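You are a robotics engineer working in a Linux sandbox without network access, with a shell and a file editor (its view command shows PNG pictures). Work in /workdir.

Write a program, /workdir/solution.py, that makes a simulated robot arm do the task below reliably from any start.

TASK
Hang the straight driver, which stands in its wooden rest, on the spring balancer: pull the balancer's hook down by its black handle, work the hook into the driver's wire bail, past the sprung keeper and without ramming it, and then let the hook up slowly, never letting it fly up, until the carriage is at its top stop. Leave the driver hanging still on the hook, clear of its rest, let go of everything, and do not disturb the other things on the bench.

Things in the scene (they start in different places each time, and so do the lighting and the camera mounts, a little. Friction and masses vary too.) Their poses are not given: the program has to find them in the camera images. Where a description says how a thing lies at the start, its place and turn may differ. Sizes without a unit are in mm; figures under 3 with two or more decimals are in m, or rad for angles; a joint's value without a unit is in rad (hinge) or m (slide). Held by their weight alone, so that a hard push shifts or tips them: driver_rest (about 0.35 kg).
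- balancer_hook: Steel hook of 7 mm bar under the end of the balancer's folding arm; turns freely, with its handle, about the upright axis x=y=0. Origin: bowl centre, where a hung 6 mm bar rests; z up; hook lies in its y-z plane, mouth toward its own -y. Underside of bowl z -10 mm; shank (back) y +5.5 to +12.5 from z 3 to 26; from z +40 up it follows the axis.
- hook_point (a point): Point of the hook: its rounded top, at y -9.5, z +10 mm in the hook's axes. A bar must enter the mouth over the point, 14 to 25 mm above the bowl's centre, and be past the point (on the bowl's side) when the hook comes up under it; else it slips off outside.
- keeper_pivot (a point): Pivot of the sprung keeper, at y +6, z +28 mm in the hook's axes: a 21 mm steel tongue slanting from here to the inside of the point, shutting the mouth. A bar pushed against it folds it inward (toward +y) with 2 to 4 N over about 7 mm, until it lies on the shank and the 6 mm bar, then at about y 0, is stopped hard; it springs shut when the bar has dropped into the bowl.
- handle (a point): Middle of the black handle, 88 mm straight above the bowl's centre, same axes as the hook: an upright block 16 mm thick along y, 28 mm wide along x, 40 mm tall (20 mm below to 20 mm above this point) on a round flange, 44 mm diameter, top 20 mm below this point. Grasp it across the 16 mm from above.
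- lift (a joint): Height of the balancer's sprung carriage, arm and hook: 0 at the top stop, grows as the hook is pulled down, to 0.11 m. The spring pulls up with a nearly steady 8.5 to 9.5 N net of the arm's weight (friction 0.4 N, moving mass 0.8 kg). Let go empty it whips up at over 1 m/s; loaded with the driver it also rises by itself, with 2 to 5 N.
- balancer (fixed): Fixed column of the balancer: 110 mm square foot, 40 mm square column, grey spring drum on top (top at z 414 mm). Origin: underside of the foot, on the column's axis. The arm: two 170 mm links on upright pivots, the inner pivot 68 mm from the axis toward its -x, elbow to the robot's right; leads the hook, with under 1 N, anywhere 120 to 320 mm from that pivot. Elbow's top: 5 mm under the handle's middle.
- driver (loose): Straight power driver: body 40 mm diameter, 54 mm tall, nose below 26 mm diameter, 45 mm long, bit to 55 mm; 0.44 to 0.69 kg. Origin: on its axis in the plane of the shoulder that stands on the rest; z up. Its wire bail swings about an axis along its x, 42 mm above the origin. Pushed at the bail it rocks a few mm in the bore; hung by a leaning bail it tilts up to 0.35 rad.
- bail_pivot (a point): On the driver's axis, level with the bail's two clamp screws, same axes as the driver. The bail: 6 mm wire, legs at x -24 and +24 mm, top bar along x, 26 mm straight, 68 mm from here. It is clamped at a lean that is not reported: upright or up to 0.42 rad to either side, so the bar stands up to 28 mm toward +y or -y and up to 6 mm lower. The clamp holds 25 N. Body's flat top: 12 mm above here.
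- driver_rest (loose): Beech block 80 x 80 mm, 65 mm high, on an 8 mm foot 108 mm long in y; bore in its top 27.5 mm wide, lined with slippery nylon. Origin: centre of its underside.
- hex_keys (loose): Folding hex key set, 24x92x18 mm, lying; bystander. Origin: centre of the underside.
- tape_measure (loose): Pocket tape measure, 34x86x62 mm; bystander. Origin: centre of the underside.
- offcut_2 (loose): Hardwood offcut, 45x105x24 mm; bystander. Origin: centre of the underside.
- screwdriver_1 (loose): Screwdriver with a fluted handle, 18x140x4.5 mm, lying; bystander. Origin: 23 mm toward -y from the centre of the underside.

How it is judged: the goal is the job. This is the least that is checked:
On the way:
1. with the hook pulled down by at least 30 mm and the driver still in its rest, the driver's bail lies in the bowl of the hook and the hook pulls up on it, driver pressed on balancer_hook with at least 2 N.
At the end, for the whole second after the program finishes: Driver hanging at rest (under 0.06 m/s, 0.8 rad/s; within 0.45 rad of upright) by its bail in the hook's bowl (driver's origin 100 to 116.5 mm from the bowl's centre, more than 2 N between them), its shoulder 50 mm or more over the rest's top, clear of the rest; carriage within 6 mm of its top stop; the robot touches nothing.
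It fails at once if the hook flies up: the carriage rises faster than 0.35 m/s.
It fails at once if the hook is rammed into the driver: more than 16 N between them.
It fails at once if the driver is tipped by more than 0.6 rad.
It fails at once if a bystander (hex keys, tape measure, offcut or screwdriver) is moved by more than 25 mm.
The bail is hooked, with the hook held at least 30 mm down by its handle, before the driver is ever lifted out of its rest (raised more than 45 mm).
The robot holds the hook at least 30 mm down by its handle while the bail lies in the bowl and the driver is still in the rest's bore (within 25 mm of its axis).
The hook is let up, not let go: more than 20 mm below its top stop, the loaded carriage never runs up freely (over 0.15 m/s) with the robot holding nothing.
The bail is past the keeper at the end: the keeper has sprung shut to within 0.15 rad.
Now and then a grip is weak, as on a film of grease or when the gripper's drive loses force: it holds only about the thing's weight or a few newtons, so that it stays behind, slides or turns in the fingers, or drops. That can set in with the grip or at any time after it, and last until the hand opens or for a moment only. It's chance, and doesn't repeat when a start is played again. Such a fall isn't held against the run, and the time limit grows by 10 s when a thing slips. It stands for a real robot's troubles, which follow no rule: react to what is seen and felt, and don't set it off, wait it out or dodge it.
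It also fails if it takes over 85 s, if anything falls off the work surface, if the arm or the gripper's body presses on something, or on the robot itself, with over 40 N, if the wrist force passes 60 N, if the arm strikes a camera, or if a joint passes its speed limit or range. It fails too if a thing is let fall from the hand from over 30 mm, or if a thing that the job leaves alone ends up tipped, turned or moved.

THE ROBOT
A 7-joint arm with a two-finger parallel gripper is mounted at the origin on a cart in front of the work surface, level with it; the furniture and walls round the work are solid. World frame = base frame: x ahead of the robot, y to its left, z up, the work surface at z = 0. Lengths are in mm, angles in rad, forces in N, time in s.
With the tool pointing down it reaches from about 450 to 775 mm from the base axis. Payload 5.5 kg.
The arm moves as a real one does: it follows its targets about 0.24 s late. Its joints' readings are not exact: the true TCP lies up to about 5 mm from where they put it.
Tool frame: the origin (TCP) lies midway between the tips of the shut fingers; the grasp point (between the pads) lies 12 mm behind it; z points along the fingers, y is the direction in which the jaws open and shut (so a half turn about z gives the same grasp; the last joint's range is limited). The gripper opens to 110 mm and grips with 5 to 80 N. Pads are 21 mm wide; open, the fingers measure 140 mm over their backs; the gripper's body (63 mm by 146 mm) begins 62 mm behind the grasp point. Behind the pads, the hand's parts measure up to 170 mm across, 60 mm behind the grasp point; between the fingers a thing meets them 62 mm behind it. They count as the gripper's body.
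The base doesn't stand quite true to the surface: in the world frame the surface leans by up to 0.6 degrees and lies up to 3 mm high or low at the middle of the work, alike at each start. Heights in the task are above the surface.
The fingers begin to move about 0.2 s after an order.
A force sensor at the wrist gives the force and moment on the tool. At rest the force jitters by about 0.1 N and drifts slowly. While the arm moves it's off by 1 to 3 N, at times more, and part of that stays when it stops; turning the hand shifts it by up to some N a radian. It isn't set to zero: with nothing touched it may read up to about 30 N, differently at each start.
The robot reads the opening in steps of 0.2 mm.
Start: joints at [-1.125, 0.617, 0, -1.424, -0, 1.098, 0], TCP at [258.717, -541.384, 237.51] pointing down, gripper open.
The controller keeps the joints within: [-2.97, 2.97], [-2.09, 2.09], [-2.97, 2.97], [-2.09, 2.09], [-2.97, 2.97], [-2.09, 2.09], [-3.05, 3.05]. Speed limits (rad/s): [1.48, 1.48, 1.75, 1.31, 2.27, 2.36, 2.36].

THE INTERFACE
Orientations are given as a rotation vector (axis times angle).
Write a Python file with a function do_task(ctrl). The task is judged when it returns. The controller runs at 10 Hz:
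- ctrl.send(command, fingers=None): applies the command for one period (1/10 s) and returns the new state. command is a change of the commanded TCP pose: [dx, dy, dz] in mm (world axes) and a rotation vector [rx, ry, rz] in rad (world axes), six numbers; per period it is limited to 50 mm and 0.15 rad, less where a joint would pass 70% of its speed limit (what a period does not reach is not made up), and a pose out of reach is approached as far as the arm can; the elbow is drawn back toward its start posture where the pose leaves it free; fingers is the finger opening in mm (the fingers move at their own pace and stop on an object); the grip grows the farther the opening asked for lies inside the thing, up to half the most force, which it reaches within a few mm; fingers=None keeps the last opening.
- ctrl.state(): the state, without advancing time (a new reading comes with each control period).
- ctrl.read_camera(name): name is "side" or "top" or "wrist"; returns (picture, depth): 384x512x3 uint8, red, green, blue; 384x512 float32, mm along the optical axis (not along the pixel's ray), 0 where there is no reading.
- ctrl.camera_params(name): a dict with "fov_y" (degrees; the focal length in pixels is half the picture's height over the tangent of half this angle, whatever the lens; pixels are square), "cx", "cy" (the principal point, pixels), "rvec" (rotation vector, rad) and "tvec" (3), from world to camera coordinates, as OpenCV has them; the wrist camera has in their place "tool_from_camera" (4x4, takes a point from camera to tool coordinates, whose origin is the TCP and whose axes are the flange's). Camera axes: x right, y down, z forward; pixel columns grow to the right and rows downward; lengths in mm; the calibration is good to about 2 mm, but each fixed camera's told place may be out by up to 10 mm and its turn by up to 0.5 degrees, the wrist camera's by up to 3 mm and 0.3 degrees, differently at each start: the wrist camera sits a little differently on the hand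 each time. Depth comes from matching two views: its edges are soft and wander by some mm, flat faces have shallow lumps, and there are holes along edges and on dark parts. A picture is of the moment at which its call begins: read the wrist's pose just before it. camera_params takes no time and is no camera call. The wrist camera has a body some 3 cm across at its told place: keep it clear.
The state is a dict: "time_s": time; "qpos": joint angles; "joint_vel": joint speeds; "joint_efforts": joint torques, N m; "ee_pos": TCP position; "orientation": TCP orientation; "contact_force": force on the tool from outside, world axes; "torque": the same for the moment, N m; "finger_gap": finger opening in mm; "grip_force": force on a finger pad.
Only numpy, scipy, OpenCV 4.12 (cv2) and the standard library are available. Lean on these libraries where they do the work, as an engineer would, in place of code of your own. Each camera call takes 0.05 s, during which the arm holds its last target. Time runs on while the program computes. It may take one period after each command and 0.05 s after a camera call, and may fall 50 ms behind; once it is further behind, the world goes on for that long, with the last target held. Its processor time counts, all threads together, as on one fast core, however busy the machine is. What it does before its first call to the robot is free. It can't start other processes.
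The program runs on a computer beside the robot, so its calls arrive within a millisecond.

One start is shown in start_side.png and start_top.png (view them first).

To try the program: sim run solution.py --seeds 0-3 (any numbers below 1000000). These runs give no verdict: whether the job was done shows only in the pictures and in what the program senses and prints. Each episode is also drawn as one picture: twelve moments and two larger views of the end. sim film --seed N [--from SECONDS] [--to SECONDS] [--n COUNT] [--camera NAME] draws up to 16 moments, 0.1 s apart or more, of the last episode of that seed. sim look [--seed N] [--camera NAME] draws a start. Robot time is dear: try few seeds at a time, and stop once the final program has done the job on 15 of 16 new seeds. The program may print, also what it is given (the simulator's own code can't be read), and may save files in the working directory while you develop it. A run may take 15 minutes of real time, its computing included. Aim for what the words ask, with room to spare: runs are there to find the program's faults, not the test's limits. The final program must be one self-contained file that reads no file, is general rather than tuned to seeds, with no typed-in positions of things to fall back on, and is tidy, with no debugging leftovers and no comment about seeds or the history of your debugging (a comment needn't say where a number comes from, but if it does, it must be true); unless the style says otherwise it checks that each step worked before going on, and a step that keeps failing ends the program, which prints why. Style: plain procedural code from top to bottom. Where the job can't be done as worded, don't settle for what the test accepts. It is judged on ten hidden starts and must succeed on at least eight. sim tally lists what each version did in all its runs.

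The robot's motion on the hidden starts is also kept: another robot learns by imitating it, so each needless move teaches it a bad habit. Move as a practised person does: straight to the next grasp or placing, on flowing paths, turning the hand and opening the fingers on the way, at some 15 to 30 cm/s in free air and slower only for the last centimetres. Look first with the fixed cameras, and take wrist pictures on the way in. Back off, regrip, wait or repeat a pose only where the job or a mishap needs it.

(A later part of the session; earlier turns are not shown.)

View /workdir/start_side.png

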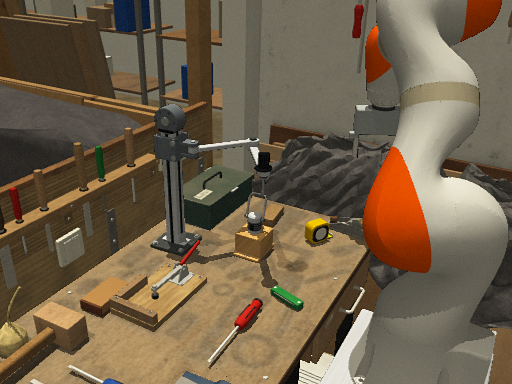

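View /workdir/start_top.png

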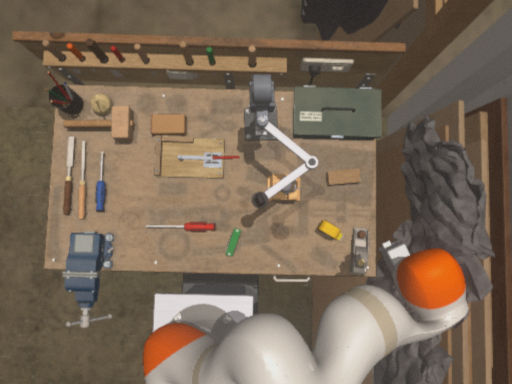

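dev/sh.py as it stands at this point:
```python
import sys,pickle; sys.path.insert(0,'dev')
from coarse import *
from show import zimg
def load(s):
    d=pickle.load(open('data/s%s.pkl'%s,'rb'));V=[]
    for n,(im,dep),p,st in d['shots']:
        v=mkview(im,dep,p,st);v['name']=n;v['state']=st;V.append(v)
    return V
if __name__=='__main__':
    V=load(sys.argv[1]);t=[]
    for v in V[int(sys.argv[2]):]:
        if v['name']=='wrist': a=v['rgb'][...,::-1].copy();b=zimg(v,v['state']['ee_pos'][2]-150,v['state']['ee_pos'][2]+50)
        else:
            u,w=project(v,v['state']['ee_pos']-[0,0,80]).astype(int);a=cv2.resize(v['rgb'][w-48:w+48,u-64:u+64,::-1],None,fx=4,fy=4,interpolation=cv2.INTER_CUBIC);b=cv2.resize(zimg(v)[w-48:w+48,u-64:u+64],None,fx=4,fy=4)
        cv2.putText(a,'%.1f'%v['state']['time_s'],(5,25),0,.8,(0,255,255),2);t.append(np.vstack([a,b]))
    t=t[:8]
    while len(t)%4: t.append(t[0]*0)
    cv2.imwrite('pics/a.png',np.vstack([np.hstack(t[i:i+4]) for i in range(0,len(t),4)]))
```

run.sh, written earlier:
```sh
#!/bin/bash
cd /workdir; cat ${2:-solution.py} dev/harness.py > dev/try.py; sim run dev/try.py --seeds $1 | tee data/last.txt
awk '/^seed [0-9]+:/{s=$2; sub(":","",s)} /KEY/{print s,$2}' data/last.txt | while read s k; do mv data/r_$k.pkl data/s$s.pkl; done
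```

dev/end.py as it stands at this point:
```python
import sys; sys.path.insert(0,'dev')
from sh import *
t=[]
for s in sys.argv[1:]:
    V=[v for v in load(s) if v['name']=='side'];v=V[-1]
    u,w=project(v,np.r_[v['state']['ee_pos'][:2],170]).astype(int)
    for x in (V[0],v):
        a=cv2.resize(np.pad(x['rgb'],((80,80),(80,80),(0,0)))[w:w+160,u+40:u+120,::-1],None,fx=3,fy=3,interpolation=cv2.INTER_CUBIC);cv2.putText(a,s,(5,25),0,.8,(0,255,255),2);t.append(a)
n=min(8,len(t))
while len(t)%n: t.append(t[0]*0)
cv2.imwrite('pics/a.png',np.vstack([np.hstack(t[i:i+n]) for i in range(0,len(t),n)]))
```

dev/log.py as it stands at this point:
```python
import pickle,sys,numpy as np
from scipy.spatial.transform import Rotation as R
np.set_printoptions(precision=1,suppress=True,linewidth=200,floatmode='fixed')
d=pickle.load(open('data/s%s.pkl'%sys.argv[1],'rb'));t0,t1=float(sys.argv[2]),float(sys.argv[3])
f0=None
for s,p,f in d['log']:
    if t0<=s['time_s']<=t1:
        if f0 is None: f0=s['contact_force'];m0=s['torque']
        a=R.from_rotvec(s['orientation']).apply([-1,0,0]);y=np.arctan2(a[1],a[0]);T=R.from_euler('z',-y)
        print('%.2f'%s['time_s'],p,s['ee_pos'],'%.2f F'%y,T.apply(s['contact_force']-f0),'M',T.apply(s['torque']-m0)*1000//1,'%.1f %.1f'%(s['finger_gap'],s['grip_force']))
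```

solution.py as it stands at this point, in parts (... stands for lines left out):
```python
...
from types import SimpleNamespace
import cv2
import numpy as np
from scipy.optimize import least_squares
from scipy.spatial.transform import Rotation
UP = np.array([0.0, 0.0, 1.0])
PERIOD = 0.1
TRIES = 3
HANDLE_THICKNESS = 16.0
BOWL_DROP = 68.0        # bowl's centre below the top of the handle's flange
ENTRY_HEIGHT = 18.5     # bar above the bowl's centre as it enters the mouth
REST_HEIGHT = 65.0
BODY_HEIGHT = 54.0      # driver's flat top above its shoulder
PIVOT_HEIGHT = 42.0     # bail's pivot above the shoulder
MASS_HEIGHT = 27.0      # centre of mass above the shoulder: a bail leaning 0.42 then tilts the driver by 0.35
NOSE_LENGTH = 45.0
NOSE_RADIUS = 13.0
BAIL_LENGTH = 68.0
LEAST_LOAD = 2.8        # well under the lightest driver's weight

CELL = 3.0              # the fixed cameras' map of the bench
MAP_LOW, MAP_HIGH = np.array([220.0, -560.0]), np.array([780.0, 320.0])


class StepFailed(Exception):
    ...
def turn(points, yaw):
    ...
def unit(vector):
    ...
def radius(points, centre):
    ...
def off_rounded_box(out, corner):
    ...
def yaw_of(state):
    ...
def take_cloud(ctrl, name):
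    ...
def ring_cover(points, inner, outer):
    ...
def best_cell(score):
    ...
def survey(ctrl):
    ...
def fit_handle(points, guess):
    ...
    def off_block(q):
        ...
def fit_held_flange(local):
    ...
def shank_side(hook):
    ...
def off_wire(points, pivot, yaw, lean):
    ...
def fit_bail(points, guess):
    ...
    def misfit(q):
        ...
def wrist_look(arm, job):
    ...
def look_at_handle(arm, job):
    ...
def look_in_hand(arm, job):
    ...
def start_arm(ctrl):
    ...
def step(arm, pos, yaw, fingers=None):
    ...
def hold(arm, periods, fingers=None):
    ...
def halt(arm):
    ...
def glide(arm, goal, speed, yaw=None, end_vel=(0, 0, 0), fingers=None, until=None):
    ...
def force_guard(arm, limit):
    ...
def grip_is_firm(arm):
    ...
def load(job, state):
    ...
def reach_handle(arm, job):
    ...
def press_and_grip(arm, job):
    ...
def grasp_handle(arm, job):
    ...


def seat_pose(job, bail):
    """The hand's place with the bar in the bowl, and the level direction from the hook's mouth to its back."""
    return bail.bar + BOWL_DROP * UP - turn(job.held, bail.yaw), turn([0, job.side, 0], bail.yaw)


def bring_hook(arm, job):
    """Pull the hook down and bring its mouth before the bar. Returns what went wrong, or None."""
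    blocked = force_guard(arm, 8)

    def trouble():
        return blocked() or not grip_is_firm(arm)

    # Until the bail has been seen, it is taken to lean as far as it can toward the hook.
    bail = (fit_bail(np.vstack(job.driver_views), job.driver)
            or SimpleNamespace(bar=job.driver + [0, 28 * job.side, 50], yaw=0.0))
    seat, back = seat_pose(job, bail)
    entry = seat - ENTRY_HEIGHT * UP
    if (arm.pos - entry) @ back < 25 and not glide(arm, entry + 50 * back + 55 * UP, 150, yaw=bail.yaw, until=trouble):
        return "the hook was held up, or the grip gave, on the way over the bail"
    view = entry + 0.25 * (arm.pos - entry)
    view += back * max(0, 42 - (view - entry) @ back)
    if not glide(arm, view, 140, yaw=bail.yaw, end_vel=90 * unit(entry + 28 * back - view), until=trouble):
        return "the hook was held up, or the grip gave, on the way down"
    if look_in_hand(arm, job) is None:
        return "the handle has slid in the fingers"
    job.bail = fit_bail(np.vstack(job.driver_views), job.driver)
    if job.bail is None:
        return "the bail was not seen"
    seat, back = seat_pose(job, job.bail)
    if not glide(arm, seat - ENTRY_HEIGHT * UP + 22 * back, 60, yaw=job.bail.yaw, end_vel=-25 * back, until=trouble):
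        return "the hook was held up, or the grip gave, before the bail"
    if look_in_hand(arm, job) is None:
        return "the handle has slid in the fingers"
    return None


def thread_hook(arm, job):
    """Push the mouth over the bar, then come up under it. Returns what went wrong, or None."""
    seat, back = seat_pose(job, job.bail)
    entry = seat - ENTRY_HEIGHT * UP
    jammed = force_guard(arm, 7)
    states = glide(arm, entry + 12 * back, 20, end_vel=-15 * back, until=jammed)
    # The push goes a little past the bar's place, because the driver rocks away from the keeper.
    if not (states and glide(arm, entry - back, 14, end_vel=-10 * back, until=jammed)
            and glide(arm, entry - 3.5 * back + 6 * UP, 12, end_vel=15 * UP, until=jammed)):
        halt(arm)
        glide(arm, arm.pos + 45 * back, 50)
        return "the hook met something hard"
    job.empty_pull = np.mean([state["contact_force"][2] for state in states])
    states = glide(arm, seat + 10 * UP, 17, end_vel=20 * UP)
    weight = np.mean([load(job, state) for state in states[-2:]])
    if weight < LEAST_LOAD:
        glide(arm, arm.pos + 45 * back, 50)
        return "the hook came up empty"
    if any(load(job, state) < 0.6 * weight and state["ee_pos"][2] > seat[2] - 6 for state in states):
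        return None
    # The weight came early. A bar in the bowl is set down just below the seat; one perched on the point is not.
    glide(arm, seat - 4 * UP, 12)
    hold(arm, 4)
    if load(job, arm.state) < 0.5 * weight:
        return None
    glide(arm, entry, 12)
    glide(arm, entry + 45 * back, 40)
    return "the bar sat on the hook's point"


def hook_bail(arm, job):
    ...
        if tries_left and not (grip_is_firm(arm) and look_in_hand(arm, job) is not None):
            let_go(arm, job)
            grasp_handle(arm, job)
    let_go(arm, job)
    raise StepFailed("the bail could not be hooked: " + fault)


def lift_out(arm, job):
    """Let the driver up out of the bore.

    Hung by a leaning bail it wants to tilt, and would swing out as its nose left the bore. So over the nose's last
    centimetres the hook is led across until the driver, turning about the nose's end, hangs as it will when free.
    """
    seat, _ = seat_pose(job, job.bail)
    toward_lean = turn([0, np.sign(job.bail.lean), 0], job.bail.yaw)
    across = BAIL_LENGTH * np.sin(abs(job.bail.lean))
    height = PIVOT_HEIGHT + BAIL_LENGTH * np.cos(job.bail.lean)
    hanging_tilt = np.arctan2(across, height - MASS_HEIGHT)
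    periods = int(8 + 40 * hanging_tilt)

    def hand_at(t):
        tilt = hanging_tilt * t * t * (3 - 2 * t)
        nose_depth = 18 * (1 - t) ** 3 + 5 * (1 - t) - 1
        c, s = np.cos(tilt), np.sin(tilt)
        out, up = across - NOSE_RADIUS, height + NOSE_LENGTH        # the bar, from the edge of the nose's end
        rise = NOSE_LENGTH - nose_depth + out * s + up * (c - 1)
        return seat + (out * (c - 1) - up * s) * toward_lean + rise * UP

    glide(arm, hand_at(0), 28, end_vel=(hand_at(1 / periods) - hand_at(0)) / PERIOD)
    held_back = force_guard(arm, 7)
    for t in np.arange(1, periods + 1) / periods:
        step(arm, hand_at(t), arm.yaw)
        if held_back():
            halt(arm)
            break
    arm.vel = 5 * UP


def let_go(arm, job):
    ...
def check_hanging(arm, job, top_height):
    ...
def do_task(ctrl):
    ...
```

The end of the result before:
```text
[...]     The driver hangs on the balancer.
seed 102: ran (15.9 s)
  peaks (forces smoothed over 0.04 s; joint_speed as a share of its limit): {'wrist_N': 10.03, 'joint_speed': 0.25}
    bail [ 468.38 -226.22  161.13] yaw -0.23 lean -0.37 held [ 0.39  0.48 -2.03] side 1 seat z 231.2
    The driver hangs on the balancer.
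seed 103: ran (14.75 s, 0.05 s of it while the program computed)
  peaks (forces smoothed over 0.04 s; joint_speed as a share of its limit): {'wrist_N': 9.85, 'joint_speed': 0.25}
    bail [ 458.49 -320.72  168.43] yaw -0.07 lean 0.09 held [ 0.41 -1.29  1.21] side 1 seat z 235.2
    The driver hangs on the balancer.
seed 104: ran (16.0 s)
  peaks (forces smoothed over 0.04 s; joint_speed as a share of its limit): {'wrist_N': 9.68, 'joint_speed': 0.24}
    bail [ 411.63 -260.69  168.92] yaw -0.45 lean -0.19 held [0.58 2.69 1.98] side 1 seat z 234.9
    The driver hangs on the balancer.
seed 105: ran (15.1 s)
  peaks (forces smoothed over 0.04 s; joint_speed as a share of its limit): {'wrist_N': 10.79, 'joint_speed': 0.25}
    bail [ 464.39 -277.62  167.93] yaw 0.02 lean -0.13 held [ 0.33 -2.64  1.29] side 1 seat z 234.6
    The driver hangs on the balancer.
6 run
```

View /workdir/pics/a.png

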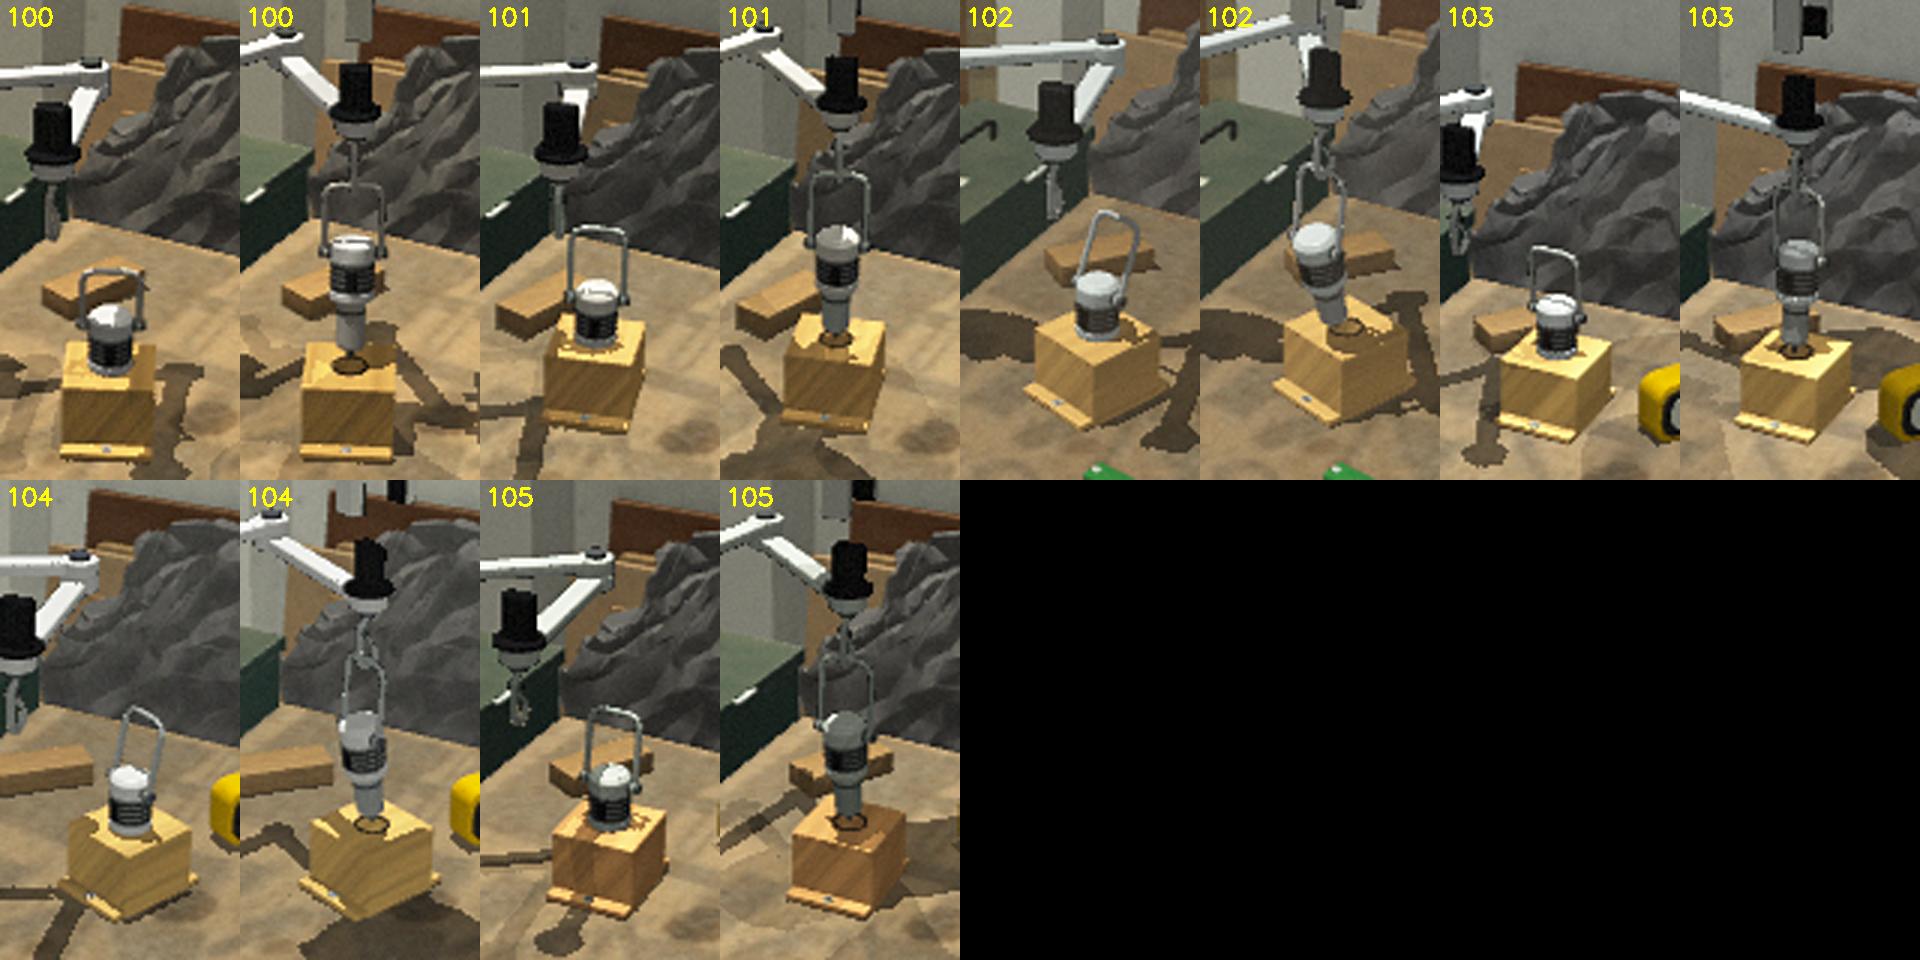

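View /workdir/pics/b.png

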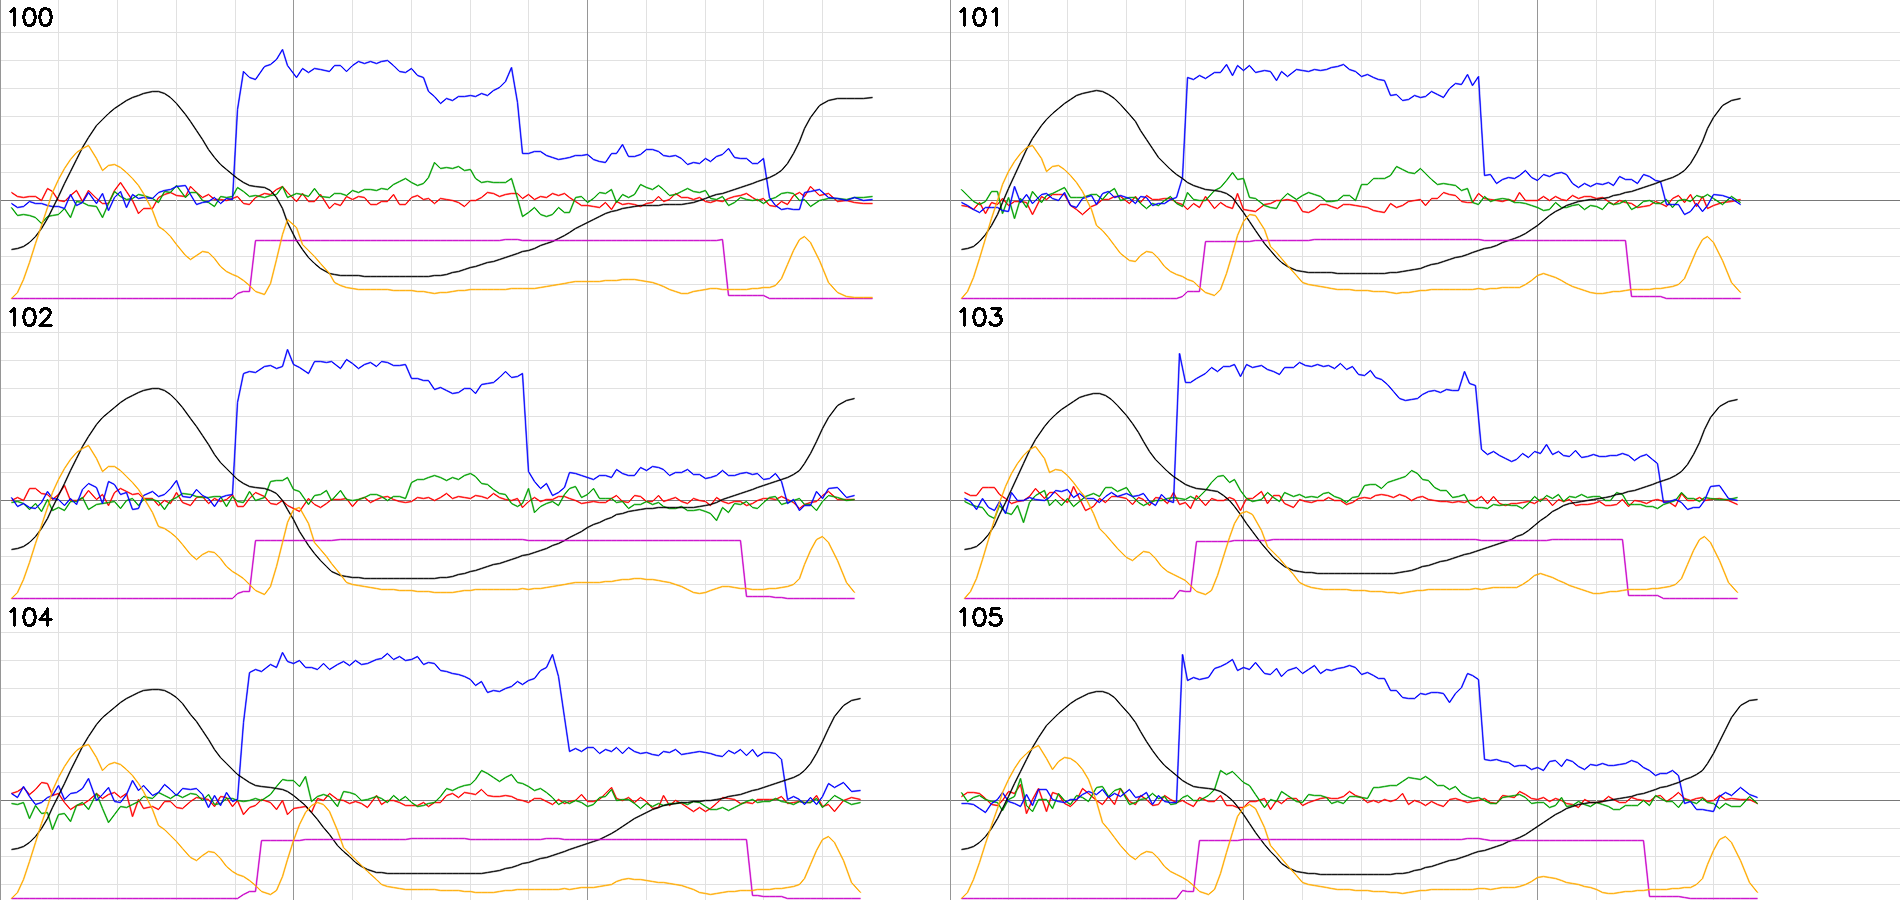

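```bash
cd /workdir; cat > dev/spy.py <<'E'

_step0=step
_cnt=[0]
def step(arm,pos,yaw,fingers=None):
    _step0(arm,pos,yaw,fingers)
    if arm.state['grip_force']>15 and np.linalg.norm(arm.vel)<40 and arm.state['time_s']>6:
        _cnt[0]+=1
        if _cnt[0]%4==0: arm.ctrl.read_camera('side')
E
cat solution.py dev/spy.py > dev/s2.py; dev/run.sh 102 dev/s2.py | grep -v -e KEY -e drawn -e printed
cat > dev/seq.py <<'E'
import sys; sys.path.insert(0,'dev')
from sh import *
V=[v for v in load(sys.argv[1]) if v['name']=='side'];v=V[-1];t=[]
u,w=project(v,np.r_[v['state']['ee_pos'][:2],140]).astype(int)
for x in V[:20]:
    a=cv2.resize(x['rgb'][w-62:w+68,u-25:u+45,::-1],None,fx=2.74,fy=2.74,interpolation=cv2.INTER_CUBIC);cv2.putText(a,'%.1f'%x['state']['time_s'],(5,25),0,.8,(0,255,255),2)
    for k in range(0,192,48): cv2.line(a,(k,250),(k,356),(0,255,255))
    t.append(a)
while len(t)%10: t.append(t[0]*0)
cv2.imwrite('pics/a.png',np.vstack([np.hstack(t[i:i+10]) for i in range(0,len(t),10)]))
u,w=project(v,np.r_[v['state']['ee_pos'][:2],25]).astype(int)
g=lambda x:cv2.cvtColor(x['rgb'],cv2.COLOR_RGB2GRAY).astype(np.float32)
T=g(V[1])[w-2:w+16,u-12:u+22]
for x in V[1:]:
    A=cv2.resize(g(x)[w-8:w+22,u-18:u+28],None,fx=8,fy=8,interpolation=cv2.INTER_CUBIC);r=cv2.matchTemplate(A,cv2.resize(T,None,fx=8,fy=8,interpolation=cv2.INTER_CUBIC),cv2.TM_CCOEFF_NORMED)
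    print('%.1f'%x['state']['time_s'],x['state']['ee_pos'].round(1),((np.array(cv2.minMaxLoc(r)[3])/8-6)*2.5).round(1))
E
python3 dev/seq.py 102; python3 dev/log.py 102 6.3 15 | cut -c1-130
```

View /workdir/pics/a.png

```text
seed 102: ran (16.7 s)
  peaks (forces smoothed over 0.04 s; joint_speed as a share of its limit): {'wrist_N': 10.03, 'joint_speed': 0.25}
    bail [ 468.38 -226.22  161.13] yaw -0.23 lean -0.37 held [ 0.39  0.48 -2.03] side 1 seat z 231.2
    The driver hangs on the balancer.
1 run
6.4 [ 471.  -214.3  213. ] [0. 0.]
6.8 [ 469.6 -220.2  212.9] [0. 0.]
7.3 [ 468.4 -225.1  212.9] [0. 0.]
7.8 [ 467.5 -228.6  213.9] [0. 0.]
8.2 [ 467.3 -229.8  218.6] [0. 0.]
8.7 [ 467.4 -229.3  224.4] [0. 0.]
9.1 [ 467.7 -228.1  230.5] [0. 0.]
9.6 [ 467.8 -226.8  237. ] [ 4.4 -2.5]
10.0 [ 467.9 -226.7  245.4] [ 4.4 -2.2]
10.4 [ 468.  -226.   256.2] [ 6.6 -3.8]
10.9 [ 469.5 -219.8  265.5] [ 6.6 -3.8]
11.3 [ 472.2 -208.4  271.2] [ 6.6 -3.8]
11.8 [ 475.3 -195.6  273.4] [ 6.6 -3.8]
12.2 [ 477.6 -185.9  273.6] [ 6.6 -3.4]
12.7 [ 478.4 -182.6  275. ] [ 6.2 -3.8]
13.2 [ 478.4 -182.4  282.2] [ 6.6 -3.4]
15.1 [ 478.6 -182.5  361. ] [ 6.6 -3.1]
15.2 [ 478.5 -182.4  365.3] [ 6.6 -3.1]
15.3 [ 478.5 -182.4  366.8] [ 6.6 -3.1]
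6.30 [ 470.3 -216.4  212.7] [ 471.4 -212.7  213.0] -0.23 F [0.0 0.0 0.0] M [0.0 0.0 0.0] 16.0 41.6
6.40 [ 470.0 -217.8  212.7] [ 471.0 -214.3  213.0] -0.23 F [ 0.2 -0.0 -0.3] M [10.0 -6.0 -1.0] 16.0 41.6
6.55 [ 469.7 -219.2  212.7] [ 470.5 -216.4  213.0] -0.23 F [-0.0 -0.2 -0.0] M [13.0  3.0  0.0] 16.0 41.6
6.65 [ 469.3 -220.5  212.7] [ 470.2 -217.6  212.9] -0.23 F [ 0.1 -0.3 -0.2] M [45.0 14.0 -8.0] 16.0 41.6
6.75 [ 469.0 -221.9  212.7] [ 469.9 -218.9  212.9] -0.23 F [-0.1 -0.5  0.1] M [24.0 -7.0  5.0] 16.0 41.7
6.85 [ 468.7 -223.1  212.7] [ 469.6 -220.2  212.9] -0.23 F [ 0.2 -0.2 -0.3] M [ 29.0 -10.0  -7.0] 16.0 41.7
7.00 [ 468.4 -224.3  212.7] [ 469.2 -221.9  212.9] -0.23 F [ 0.1 -0.2 -0.5] M [ 45.0 -11.0   1.0] 16.0 41.7
7.10 [ 468.2 -225.5  212.7] [ 468.9 -222.9  212.9] -0.23 F [ 0.4  1.0 -0.9] M [270.0 -21.0  -1.0] 16.0 41.6
7.20 [ 467.9 -226.6  212.7] [ 468.7 -224.0  212.9] -0.23 F [ 0.3  1.1 -1.3] M [277.0 -25.0 -16.0] 16.0 41.6
7.30 [ 467.7 -227.6  212.7] [ 468.4 -225.1  212.9] -0.23 F [ 0.4  1.1 -1.2] M [288.0 -17.0   3.0] 16.0 41.6
7.45 [ 467.5 -228.4  212.9] [ 468.1 -226.5  212.9] -0.23 F [ 0.5  1.4 -1.2] M [302.0 -17.0  -3.0] 16.0 41.6
7.55 [ 467.3 -229.1  213.5] [ 467.9 -227.3  213.0] -0.23 F [ 0.2  1.0 -1.8] M [295.0   3.0  -5.0] 16.0 41.6
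7.65 [ 467.2 -229.5  214.5] [ 467.7 -228.0  213.3] -0.23 F [ 0.5  1.2 -2.0] M [318.0 -27.0   0.0] 16.0 41.6
7.75 [ 467.1 -229.8  215.8] [ 467.5 -228.6  213.9] -0.23 F [ 0.3  1.4 -2.2] M [326.0  -7.0  -4.0] 16.0 41.6
7.90 [ 467.1 -230.0  217.2] [ 467.4 -229.3  215.1] -0.23 F [ 0.4  1.3 -1.9] M [372.0  -6.0   2.0] 16.0 41.6
8.00 [ 467.1 -230.0  218.7] [ 467.3 -229.5  216.1] -0.23 F [ 0.3  1.5 -2.1] M [369.0  -2.0   6.0] 16.0 41.6
8.10 [ 467.1 -230.0  220.1] [ 467.3 -229.7  217.2] -0.23 F [ 0.5  1.4 -2.3] M [359.0  -8.0   3.0] 16.0 41.6
8.20 [ 467.1 -229.8  221.6] [ 467.3 -229.8  218.6] -0.23 F [ 0.5  1.4 -1.7] M [363.0 -11.0 -16.0] 16.0 41.6
8.35 [ 467.2 -229.6  223.1] [ 467.3 -229.8  220.5] -0.23 F [ 0.3  1.0 -1.6] M [311.0 -11.0  -9.0] 16.0 41.6
8.45 [ 467.2 -229.3  224.5] [ 467.3 -229.7  221.7] -0.23 F [ 0.5  0.5 -1.9] M [242.0 -16.0 -32.0] 16.0 41.6
8.55 [ 467.3 -229.0  226.0] [ 467.3 -229.5  223.0] -0.23 F [ 0.4  0.4 -1.8] M [220.0  -8.0 -19.0] 16.0 41.6
8.65 [ 467.4 -228.7  227.5] [ 467.4 -229.3  224.4] -0.23 F [ 0.3 -0.1 -1.5] M [167.0  -6.0 -18.0] 16.0 41.6
8.80 [ 467.5 -228.3  229.0] [ 467.5 -228.9  226.4] -0.23 F [ 0.3  0.1 -0.7] M [157.0  -7.0 -26.0] 16.0 41.6
8.90 [ 467.6 -227.9  230.6] [ 467.6 -228.7  227.7] -0.23 F [-0.3  0.3 -0.0] M [131.0   9.0 -23.0] 16.0 41.7
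9.00 [ 467.7 -227.6  232.2] [ 467.6 -228.4  229.0] -0.23 F [ 0.1 -0.9 -0.7] M [-77.0  13.0 -39.0] 16.0 41.7
9.10 [ 467.7 -227.3  233.8] [ 467.7 -228.1  230.5] -0.23 F [ 0.4 -1.0 -1.0] M [-51.0  14.0 -18.0] 16.0 41.7
9.25 [ 467.8 -227.0  235.6] [ 467.8 -227.6  232.6] -0.23 F [ 0.5 -0.2 -5.4] M [ 77.0 -17.0 -35.0] 16.0 41.4
9.35 [ 467.8 -226.8  237.3] [ 467.7 -227.2  233.8] -0.23 F [ 0.5  0.4 -7.6] M [150.0 -26.0 -22.0] 16.0 41.1
9.45 [ 467.9 -226.6  239.2] [ 467.8 -227.0  235.3] -0.23 F [ 0.5 -0.5 -9.6] M [-49.0 -48.0 -23.0] 16.0 41.0
9.55 [ 467.9 -226.6  241.2] [ 467.8 -226.8  237.0] -0.23 F [ 0.1 -0.6 -9.0] M [-61.0 -47.0 -52.0] 16.0 41.0
9.70 [ 467.9 -226.7  243.3] [ 467.8 -226.7  239.4] -0.23 F [-0.0 -0.4 -9.0] M [-70.0 -29.0 -16.0] 16.0 41.0
9.80 [ 467.9 -226.8  245.8] [ 467.8 -226.6  241.1] -0.23 F [ 0.1 -0.0 -9.1] M [-45.0 -47.0 -32.0] 16.0 41.0
9.90 [ 467.8 -226.8  248.5] [ 467.8 -226.6  243.1] -0.23 F [ 0.1 -0.2 -8.7] M [ 30.0 -61.0 -21.0] 16.0 41.0
10.00 [ 467.8 -226.8  251.3] [ 467.9 -226.7  245.4] -0.23 F [ 0.3  0.5 -8.3] M [105.0 -76.0 -27.0] 16.0 41.1
10.15 [ 467.9 -226.6  254.2] [ 467.9 -226.7  248.9] -0.23 F [ 0.4  0.7 -8.6] M [119.0 -95.0 -25.0] 16.0 41.1
10.25 [ 468.0 -226.3  257.0] [ 467.9 -226.6  251.2] -0.23 F [ 0.4 -0.1 -8.4] M [ 31.0 -56.0 -27.0] 16.0 41.0
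10.35 [ 468.2 -225.4  259.6] [ 467.9 -226.4  253.6] -0.23 F [-0.0 -0.3 -8.5] M [  6.0 -34.0 -40.0] 16.0 41.0
10.45 [ 468.5 -223.9  262.0] [ 468.0 -226.0  256.2] -0.23 F [ 0.1  0.1 -8.0] M [ 37.0 -31.0 -35.0] 16.0 41.1
10.60 [ 469.0 -222.0  264.2] [ 468.3 -224.7  259.7] -0.23 F [ 0.2 -0.1 -8.0] M [ 20.0 -27.0 -18.0] 16.0 41.1
10.70 [ 469.5 -219.7  266.2] [ 468.6 -223.5  261.7] -0.23 F [ 0.1 -0.6 -8.1] M [  0.0 -30.0 -31.0] 16.0 41.1
10.80 [ 470.2 -217.0  267.9] [ 469.0 -221.9  263.6] -0.23 F [ 0.5 -0.3 -8.2] M [ -7.0 -28.0 -26.0] 16.0 41.1
10.90 [ 470.9 -214.1  269.4] [ 469.5 -219.8  265.5] -0.23 F [ 0.4 -0.3 -7.6] M [-39.0 -31.0 -33.0] 16.0 41.0
11.05 [ 471.6 -211.0  270.6] [ 470.3 -216.4  267.8] -0.23 F [ 0.3 -0.1 -7.6] M [-73.0 -24.0 -32.0] 16.0 41.0
11.15 [ 472.4 -207.7  271.6] [ 470.9 -214.1  269.1] -0.23 F [ 0.3 -0.3 -7.5] M [-109.0  -17.0  -38.0] 16.0 41.0
11.25 [ 473.2 -204.4  272.4] [ 471.5 -211.3  270.2] -0.23 F [ 0.3 -0.7 -7.9] M [-152.0   -7.0  -22.0] 16.0 41.0
11.35 [ 474.0 -201.1  273.0] [ 472.2 -208.4  271.2] -0.23 F [ 0.5 -0.7 -7.7] M [-146.0    3.0  -31.0] 16.0 41.0
11.50 [ 474.8 -197.8  273.4] [ 473.3 -204.0  272.3] -0.23 F [ 0.4 -0.7 -8.0] M [-200.0  -20.0  -25.0] 16.0 41.0
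11.60 [ 475.5 -194.7  273.6] [ 473.9 -201.4  272.8] -0.23 F [ 0.1 -0.6 -8.2] M [-224.0  -10.0  -38.0] 16.0 41.0
11.70 [ 476.2 -191.8  273.7] [ 474.6 -198.5  273.2] -0.23 F [-0.1 -1.1 -7.8] M [-269.0    0.0  -48.0] 16.0 41.0
11.80 [ 476.8 -189.2  273.6] [ 475.3 -195.6  273.4] -0.23 F [ 0.4 -1.2 -7.9] M [-281.0  -13.0  -34.0] 16.0 41.0
11.95 [ 477.4 -186.9  273.6] [ 476.2 -191.8  273.6] -0.23 F [ 0.2 -1.0 -8.5] M [-305.0  -13.0  -35.0] 16.0 40.9
12.05 [ 477.8 -185.0  273.5] [ 476.7 -189.7  273.6] -0.23 F [-0.2 -1.3 -8.0] M [-339.0    2.0  -22.0] 16.0 40.9
12.15 [ 478.2 -183.6  273.5] [ 477.2 -187.7  273.6] -0.23 F [ 0.3 -1.5 -7.7] M [-365.0    1.0  -29.0] 16.0 40.9
12.25 [ 478.4 -182.7  273.6] [ 477.6 -185.9  273.6] -0.23 F [ 0.3 -1.3 -7.5] M [-375.0  -15.0  -38.0] 16.0 40.9
12.40 [ 478.4 -182.4  273.7] [ 478.1 -184.0  273.6] -0.23 F [-0.1 -1.5 -7.6] M [-391.0   -1.0  -31.0] 16.0 40.9
12.50 [ 478.4 -182.4  274.6] [ 478.2 -183.3  273.7] -0.23 F [-0.1 -1.3 -8.1] M [-383.0   10.0  -45.0] 16.0 40.9
12.60 [ 478.4 -182.4  276.2] [ 478.3 -182.8  274.1] -0.23 F [-0.3 -1.3 -8.0] M [-404.0   23.0  -33.0] 16.0 40.9
12.70 [ 478.4 -182.4  278.2] [ 478.4 -182.6  275.0] -0.23 F [-0.2 -1.2 -8.0] M [-401.0   19.0  -18.0] 16.0 40.9
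12.85 [ 478.4 -182.4  280.5] [ 478.4 -182.5  276.9] -0.23 F [-0.3 -1.5 -7.9] M [-369.0    4.0  -15.0] 16.0 40.9
12.95 [ 478.4 -182.4  282.8] [ 478.4 -182.5  278.4] -0.23 F [ 0.1 -1.1 -7.9] M [-355.0    7.0  -21.0] 16.0 40.9
13.05 [ 478.4 -182.4  284.9] [ 478.4 -182.4  280.3] -0.23 F [-0.1 -0.7 -8.0] M [-329.0   -1.0  -32.0] 16.0 40.9
13.15 [ 478.4 -182.4  286.6] [ 478.4 -182.4  282.2] -0.23 F [ 0.4 -1.0 -8.0] M [-348.0  -31.0  -30.0] 16.0 40.9
13.30 [ 478.4 -182.4  288.0] [ 478.5 -182.4  284.8] -0.23 F [ 0.4 -0.8 -7.8] M [-281.0  -48.0  -19.0] 16.0 40.9
13.40 [ 478.4 -182.4  289.4] [ 478.4 -182.4  286.2] -0.23 F [ 0.5 -0.8 -8.4] M [-268.0  -44.0  -28.0] 16.0 40.9
13.50 [ 478.4 -182.4  290.9] [ 478.5 -182.4  287.6] -0.23 F [-0.2 -0.3 -7.8] M [-638.0 -195.0  -35.0] 22.9 0.8
13.60 [ 478.4 -182.4  292.5] [ 478.5 -182.4  289.1] -0.23 F [-0.4 -0.6 -8.3] M [-717.0 -199.0   -9.0] 23.9 0.7
13.70 [ 478.4 -182.4  294.2] [ 478.5 -182.4  290.6] -0.23 F [-0.2 -0.9 -8.2] M [-713.0 -203.0  -22.0] 23.9 0.7
13.80 [ 478.4 -182.4  296.0] [ 478.5 -182.4  292.2] -0.23 F [ 0.0 -0.6 -8.2] M [-679.0 -234.0  -23.0] 24.1 0.7
13.90 [ 478.4 -182.4  297.9] [ 478.5 -182.4  293.8] -0.23 F [ 0.2 -0.7 -7.8] M [-647.0 -255.0  -32.0] 24.1 0.7
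14.00 [ 478.4 -182.4  299.9] [ 478.5 -182.4  295.6] -0.23 F [ 0.6 -0.4 -8.2] M [-656.0 -271.0  -17.0] 24.1 0.7
14.10 [ 478.4 -182.4  302.1] [ 478.5 -182.4  297.5] -0.23 F [ 0.7 -0.5 -8.7] M [-706.0 -275.0  -36.0] 24.1 0.3
14.20 [ 478.4 -182.4  304.6] [ 478.4 -182.4  299.5] -0.23 F [-0.0 -0.4 -9.8] M [-672.0 -231.0  -23.0] 24.1 0.0
14.30 [ 478.4 -182.4  309.9] [ 478.4 -182.4  301.8] -0.23 F [  0.1  -0.5 -10.3] M [-664.0 -232.0  -27.0] 24.1 0.0
14.40 [ 478.4 -182.4  319.6] [ 478.4 -182.4  305.3] -0.23 F [  0.3  -0.3 -10.6] M [-665.0 -226.0  -25.0] 24.1 0.0
14.50 [ 478.4 -182.4  331.8] [ 478.5 -182.4  311.2] -0.23 F [  0.8  -0.1 -10.1] M [-677.0 -226.0  -13.0] 37.1 0.0
14.60 [ 478.4 -182.4  344.6] [ 478.5 -182.4  319.7] -0.23 F [  0.6  -0.2 -10.2] M [-668.0 -236.0   -5.0] 39.6 0.0
14.70 [ 478.4 -182.4  356.1] [ 478.6 -182.5  330.1] -0.23 F [ 0.0 -0.4 -9.8] M [-670.0 -211.0  -18.0] 39.9 0.0
14.80 [ 478.4 -182.4  364.4] [ 478.7 -182.5  341.1] -0.23 F [ 0.4 -0.3 -8.8] M [-687.0 -216.0  -21.0] 40.1 0.0
14.90 [ 478.4 -182.4  367.6] [ 478.7 -182.5  351.0] -0.23 F [-0.4 -1.2 -9.1] M [-682.0 -220.0  -21.0] 40.1 0.0
```

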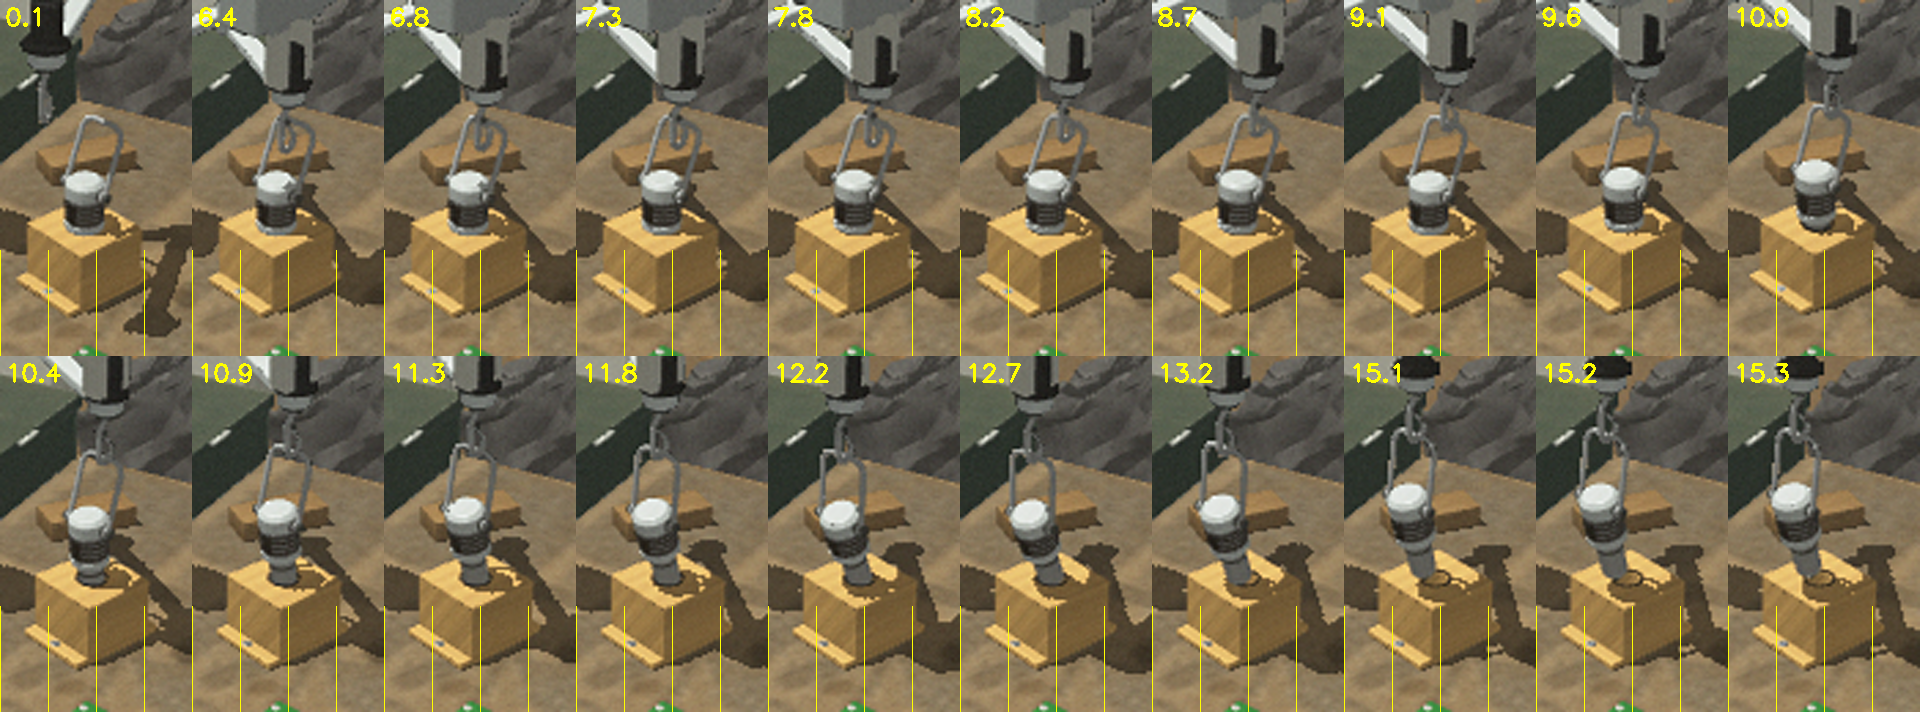

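```bash
cd /workdir; python3 - <<'E'
s=open('solution.py').read()
old=s[s.index("def lift_out"):s.index("    held_back = force_guard")]
new='''def lift_out(arm, job):
    """Let the driver up out of the bore.

    Hung by a leaning bail it wants to tilt: it would push the rest along, and swing out as its nose left the bore.
    So the hook is led across, as far as the bore allows at each depth, until the driver hangs as it will when free.
    """
    full_tilt = hanging_tilt(job.bail)
    first_tilt = min(full_tilt, BORE_PLAY / 30)
    periods = int(8 + 40 * full_tilt)

    def hand_at(t):
        tilt = first_tilt + (full_tilt - first_tilt) * t * t * (3 - 2 * t)
        return lifted_pose(job, tilt, nose_depth=18 * (1 - t) ** 3 + 5 * (1 - t) - 1)

    glide(arm, hand_at(0), 28, end_vel=(hand_at(1 / periods) - hand_at(0)) / PERIOD)
'''
s=s.replace(old,new)
s=s.replace('''def bring_hook(arm, job):''','''def hanging_tilt(bail):
    """The driver's tilt when it hangs free, with its centre of mass under the bar."""
    return np.arctan2(BAIL_LENGTH * np.sin(abs(bail.lean)),
                      BAIL_LENGTH * np.cos(bail.lean) + PIVOT_HEIGHT - MASS_HEIGHT)


def lifted_pose(job, tilt, nose_depth):
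    """The hand's place with the hooked driver tilted about the edge of its nose's end, nose_depth down in the bore."""
    out = BAIL_LENGTH * np.sin(abs(job.bail.lean)) - NOSE_RADIUS
    up = BAIL_LENGTH * np.cos(job.bail.lean) + PIVOT_HEIGHT + NOSE_LENGTH
    c, s = np.cos(tilt), np.sin(tilt)
    shift = np.sign(job.bail.lean) * (out * (c - 1) - up * s)
    rise = NOSE_LENGTH - nose_depth + out * s + up * (c - 1)
    return seat_pose(job, job.bail)[0] + turn([0, shift, rise], job.bail.yaw)


def bring_hook(arm, job):''')
s=s.replace('''    states = glide(arm, seat + 10 * UP, 17, end_vel=20 * UP)
''','''    just_lifted = lifted_pose(job, min(hanging_tilt(job.bail), BORE_PLAY / NOSE_LENGTH), NOSE_LENGTH - 10)
    states = glide(arm, just_lifted, 17, end_vel=20 * UP)
''')
s=s.replace("NOSE_RADIUS = 13.0\n","NOSE_RADIUS = 13.0\nBORE_PLAY = 1.5         # bore's width less the nose's\n")
open('solution.py','w').write(s)
E
cat > dev/rest.py <<'E'
import sys,pickle; sys.path.insert(0,'dev')
from sh import *
for n in sys.argv[1:]:
    V=[v for v in load(n) if v['name']=='side'];v=V[-1];o=[]
    c=v['state']['ee_pos'][:2];P=cloud(V[0])[0];P=P[(np.linalg.norm(P[:,:2]-c,axis=1)<70)&(P[:,2]>85)&(P[:,2]<125)];c=np.median(P[:,:2],0)
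    for x in (V[0],v):
        P=cloud(x)[0];z0=np.median(P[(np.linalg.norm(P[:,:2]-c,axis=1)<150)&(abs(P[:,2])<20),2]);P=P[(np.linalg.norm(P[:,:2]-c,axis=1)<65)&(P[:,2]>z0+18)&(P[:,2]<z0+52)];o.append(P.mean(0))
    L=pickle.load(open('data/s%s.pkl'%n,'rb'))['log'];gf=np.array([s['grip_force'] for s,_,_ in L]);g=np.array([s['finger_gap'] for s,_,_ in L]);k=np.array([f==8 for _,_,f in L]);
    on=np.nonzero(gf>15)[0];z=np.array([s['ee_pos'][2] for s,_,_ in L]);F=np.array([s['contact_force'][2] for s,_,_ in L]);i=z.argmin()
    i=on[0]+z[on[0]:on[-1]].argmin();e=F[i-3:i].mean();j=i+np.argmax((e-F[i:]>4)&(z[i:]>z[i]+10))
    print(n,'rest moved',(o[1]-o[0])[:2].round(1),'grip min %.1f gap max %.1f'%(gf[on[0]:on[-1]].min(),g[on[0]:on[-1]].max()),'entry depth %.1f..%.1f'%(z[j-1]-z[i],z[j]-z[i]),'load max %.1f end %.1f'%((e-F[j:on[-1]]).max(),(e-F[on[-1]-3:on[-1]]).mean()),'side pics',len(V)-1)
E
python3 dev/rest.py 100 101 102 103 104 105; dev/run.sh 102 | grep -v -e KEY -e drawn -e printed; dev/run.sh 100 | grep -v -e KEY -e drawn -e printed; python3 dev/rest.py 100 102
```

```text
100 rest moved [-0.6 -0.6] grip min 40.9 gap max 16.0 entry depth 19.1..20.7 load max 6.7 end 6.3 side pics 7
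101 rest moved [-0.  -0.6] grip min 40.3 gap max 16.0 entry depth 19.1..20.6 load max 8.0 end 7.5 side pics 3
102 rest moved [-1.6 -5.3] grip min 40.9 gap max 16.0 entry depth 17.6..19.7 load max 8.7 end 7.0 side pics 19
103 rest moved [ 0.3 -1.7] grip min 40.5 gap max 16.0 entry depth 19.1..20.6 load max 6.3 end 5.9 side pics 3
104 rest moved [-1.7 -2.5] grip min 41.2 gap max 16.0 entry depth 19.1..20.6 load max 6.0 end 5.6 side pics 3
105 rest moved [-0.9 -0.6] grip min 41.3 gap max 16.0 entry depth 19.1..20.7 load max 6.9 end 6.3 side pics 3
seed 102: ran (16.05 s, 0.05 s of it while the program computed)
  peaks (forces smoothed over 0.04 s; joint_speed as a share of its limit): {'wrist_N': 10.02, 'joint_speed': 0.25}
    bail [ 468.56 -226.26  161.21] yaw -0.23 lean -0.37 held [ 0.55  0.45 -2.03] side 1 seat z 231.2
    The driver hangs on the balancer.
1 run
seed 100: ran (16.2 s)
  peaks (forces smoothed over 0.04 s; joint_speed as a share of its limit): {'wrist_N': 10.47, 'joint_speed': 0.32}
    bail [ 417.98 -164.8   167.2 ] yaw 0.44 lean 0.31 held [0.03 2.13 2.14] side 1 seat z 233.1
    The driver hangs on the balancer.
1 run
100 rest moved [-0.2 -1. ] grip min 40.9 gap max 16.0 entry depth 20.8..22.5 load max 6.7 end 6.3 side pics 7
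102 rest moved [-0.7 -0.5] grip min 40.9 gap max 16.0 entry depth 19.7..21.2 load max 8.6 end 7.0 side pics 3
```

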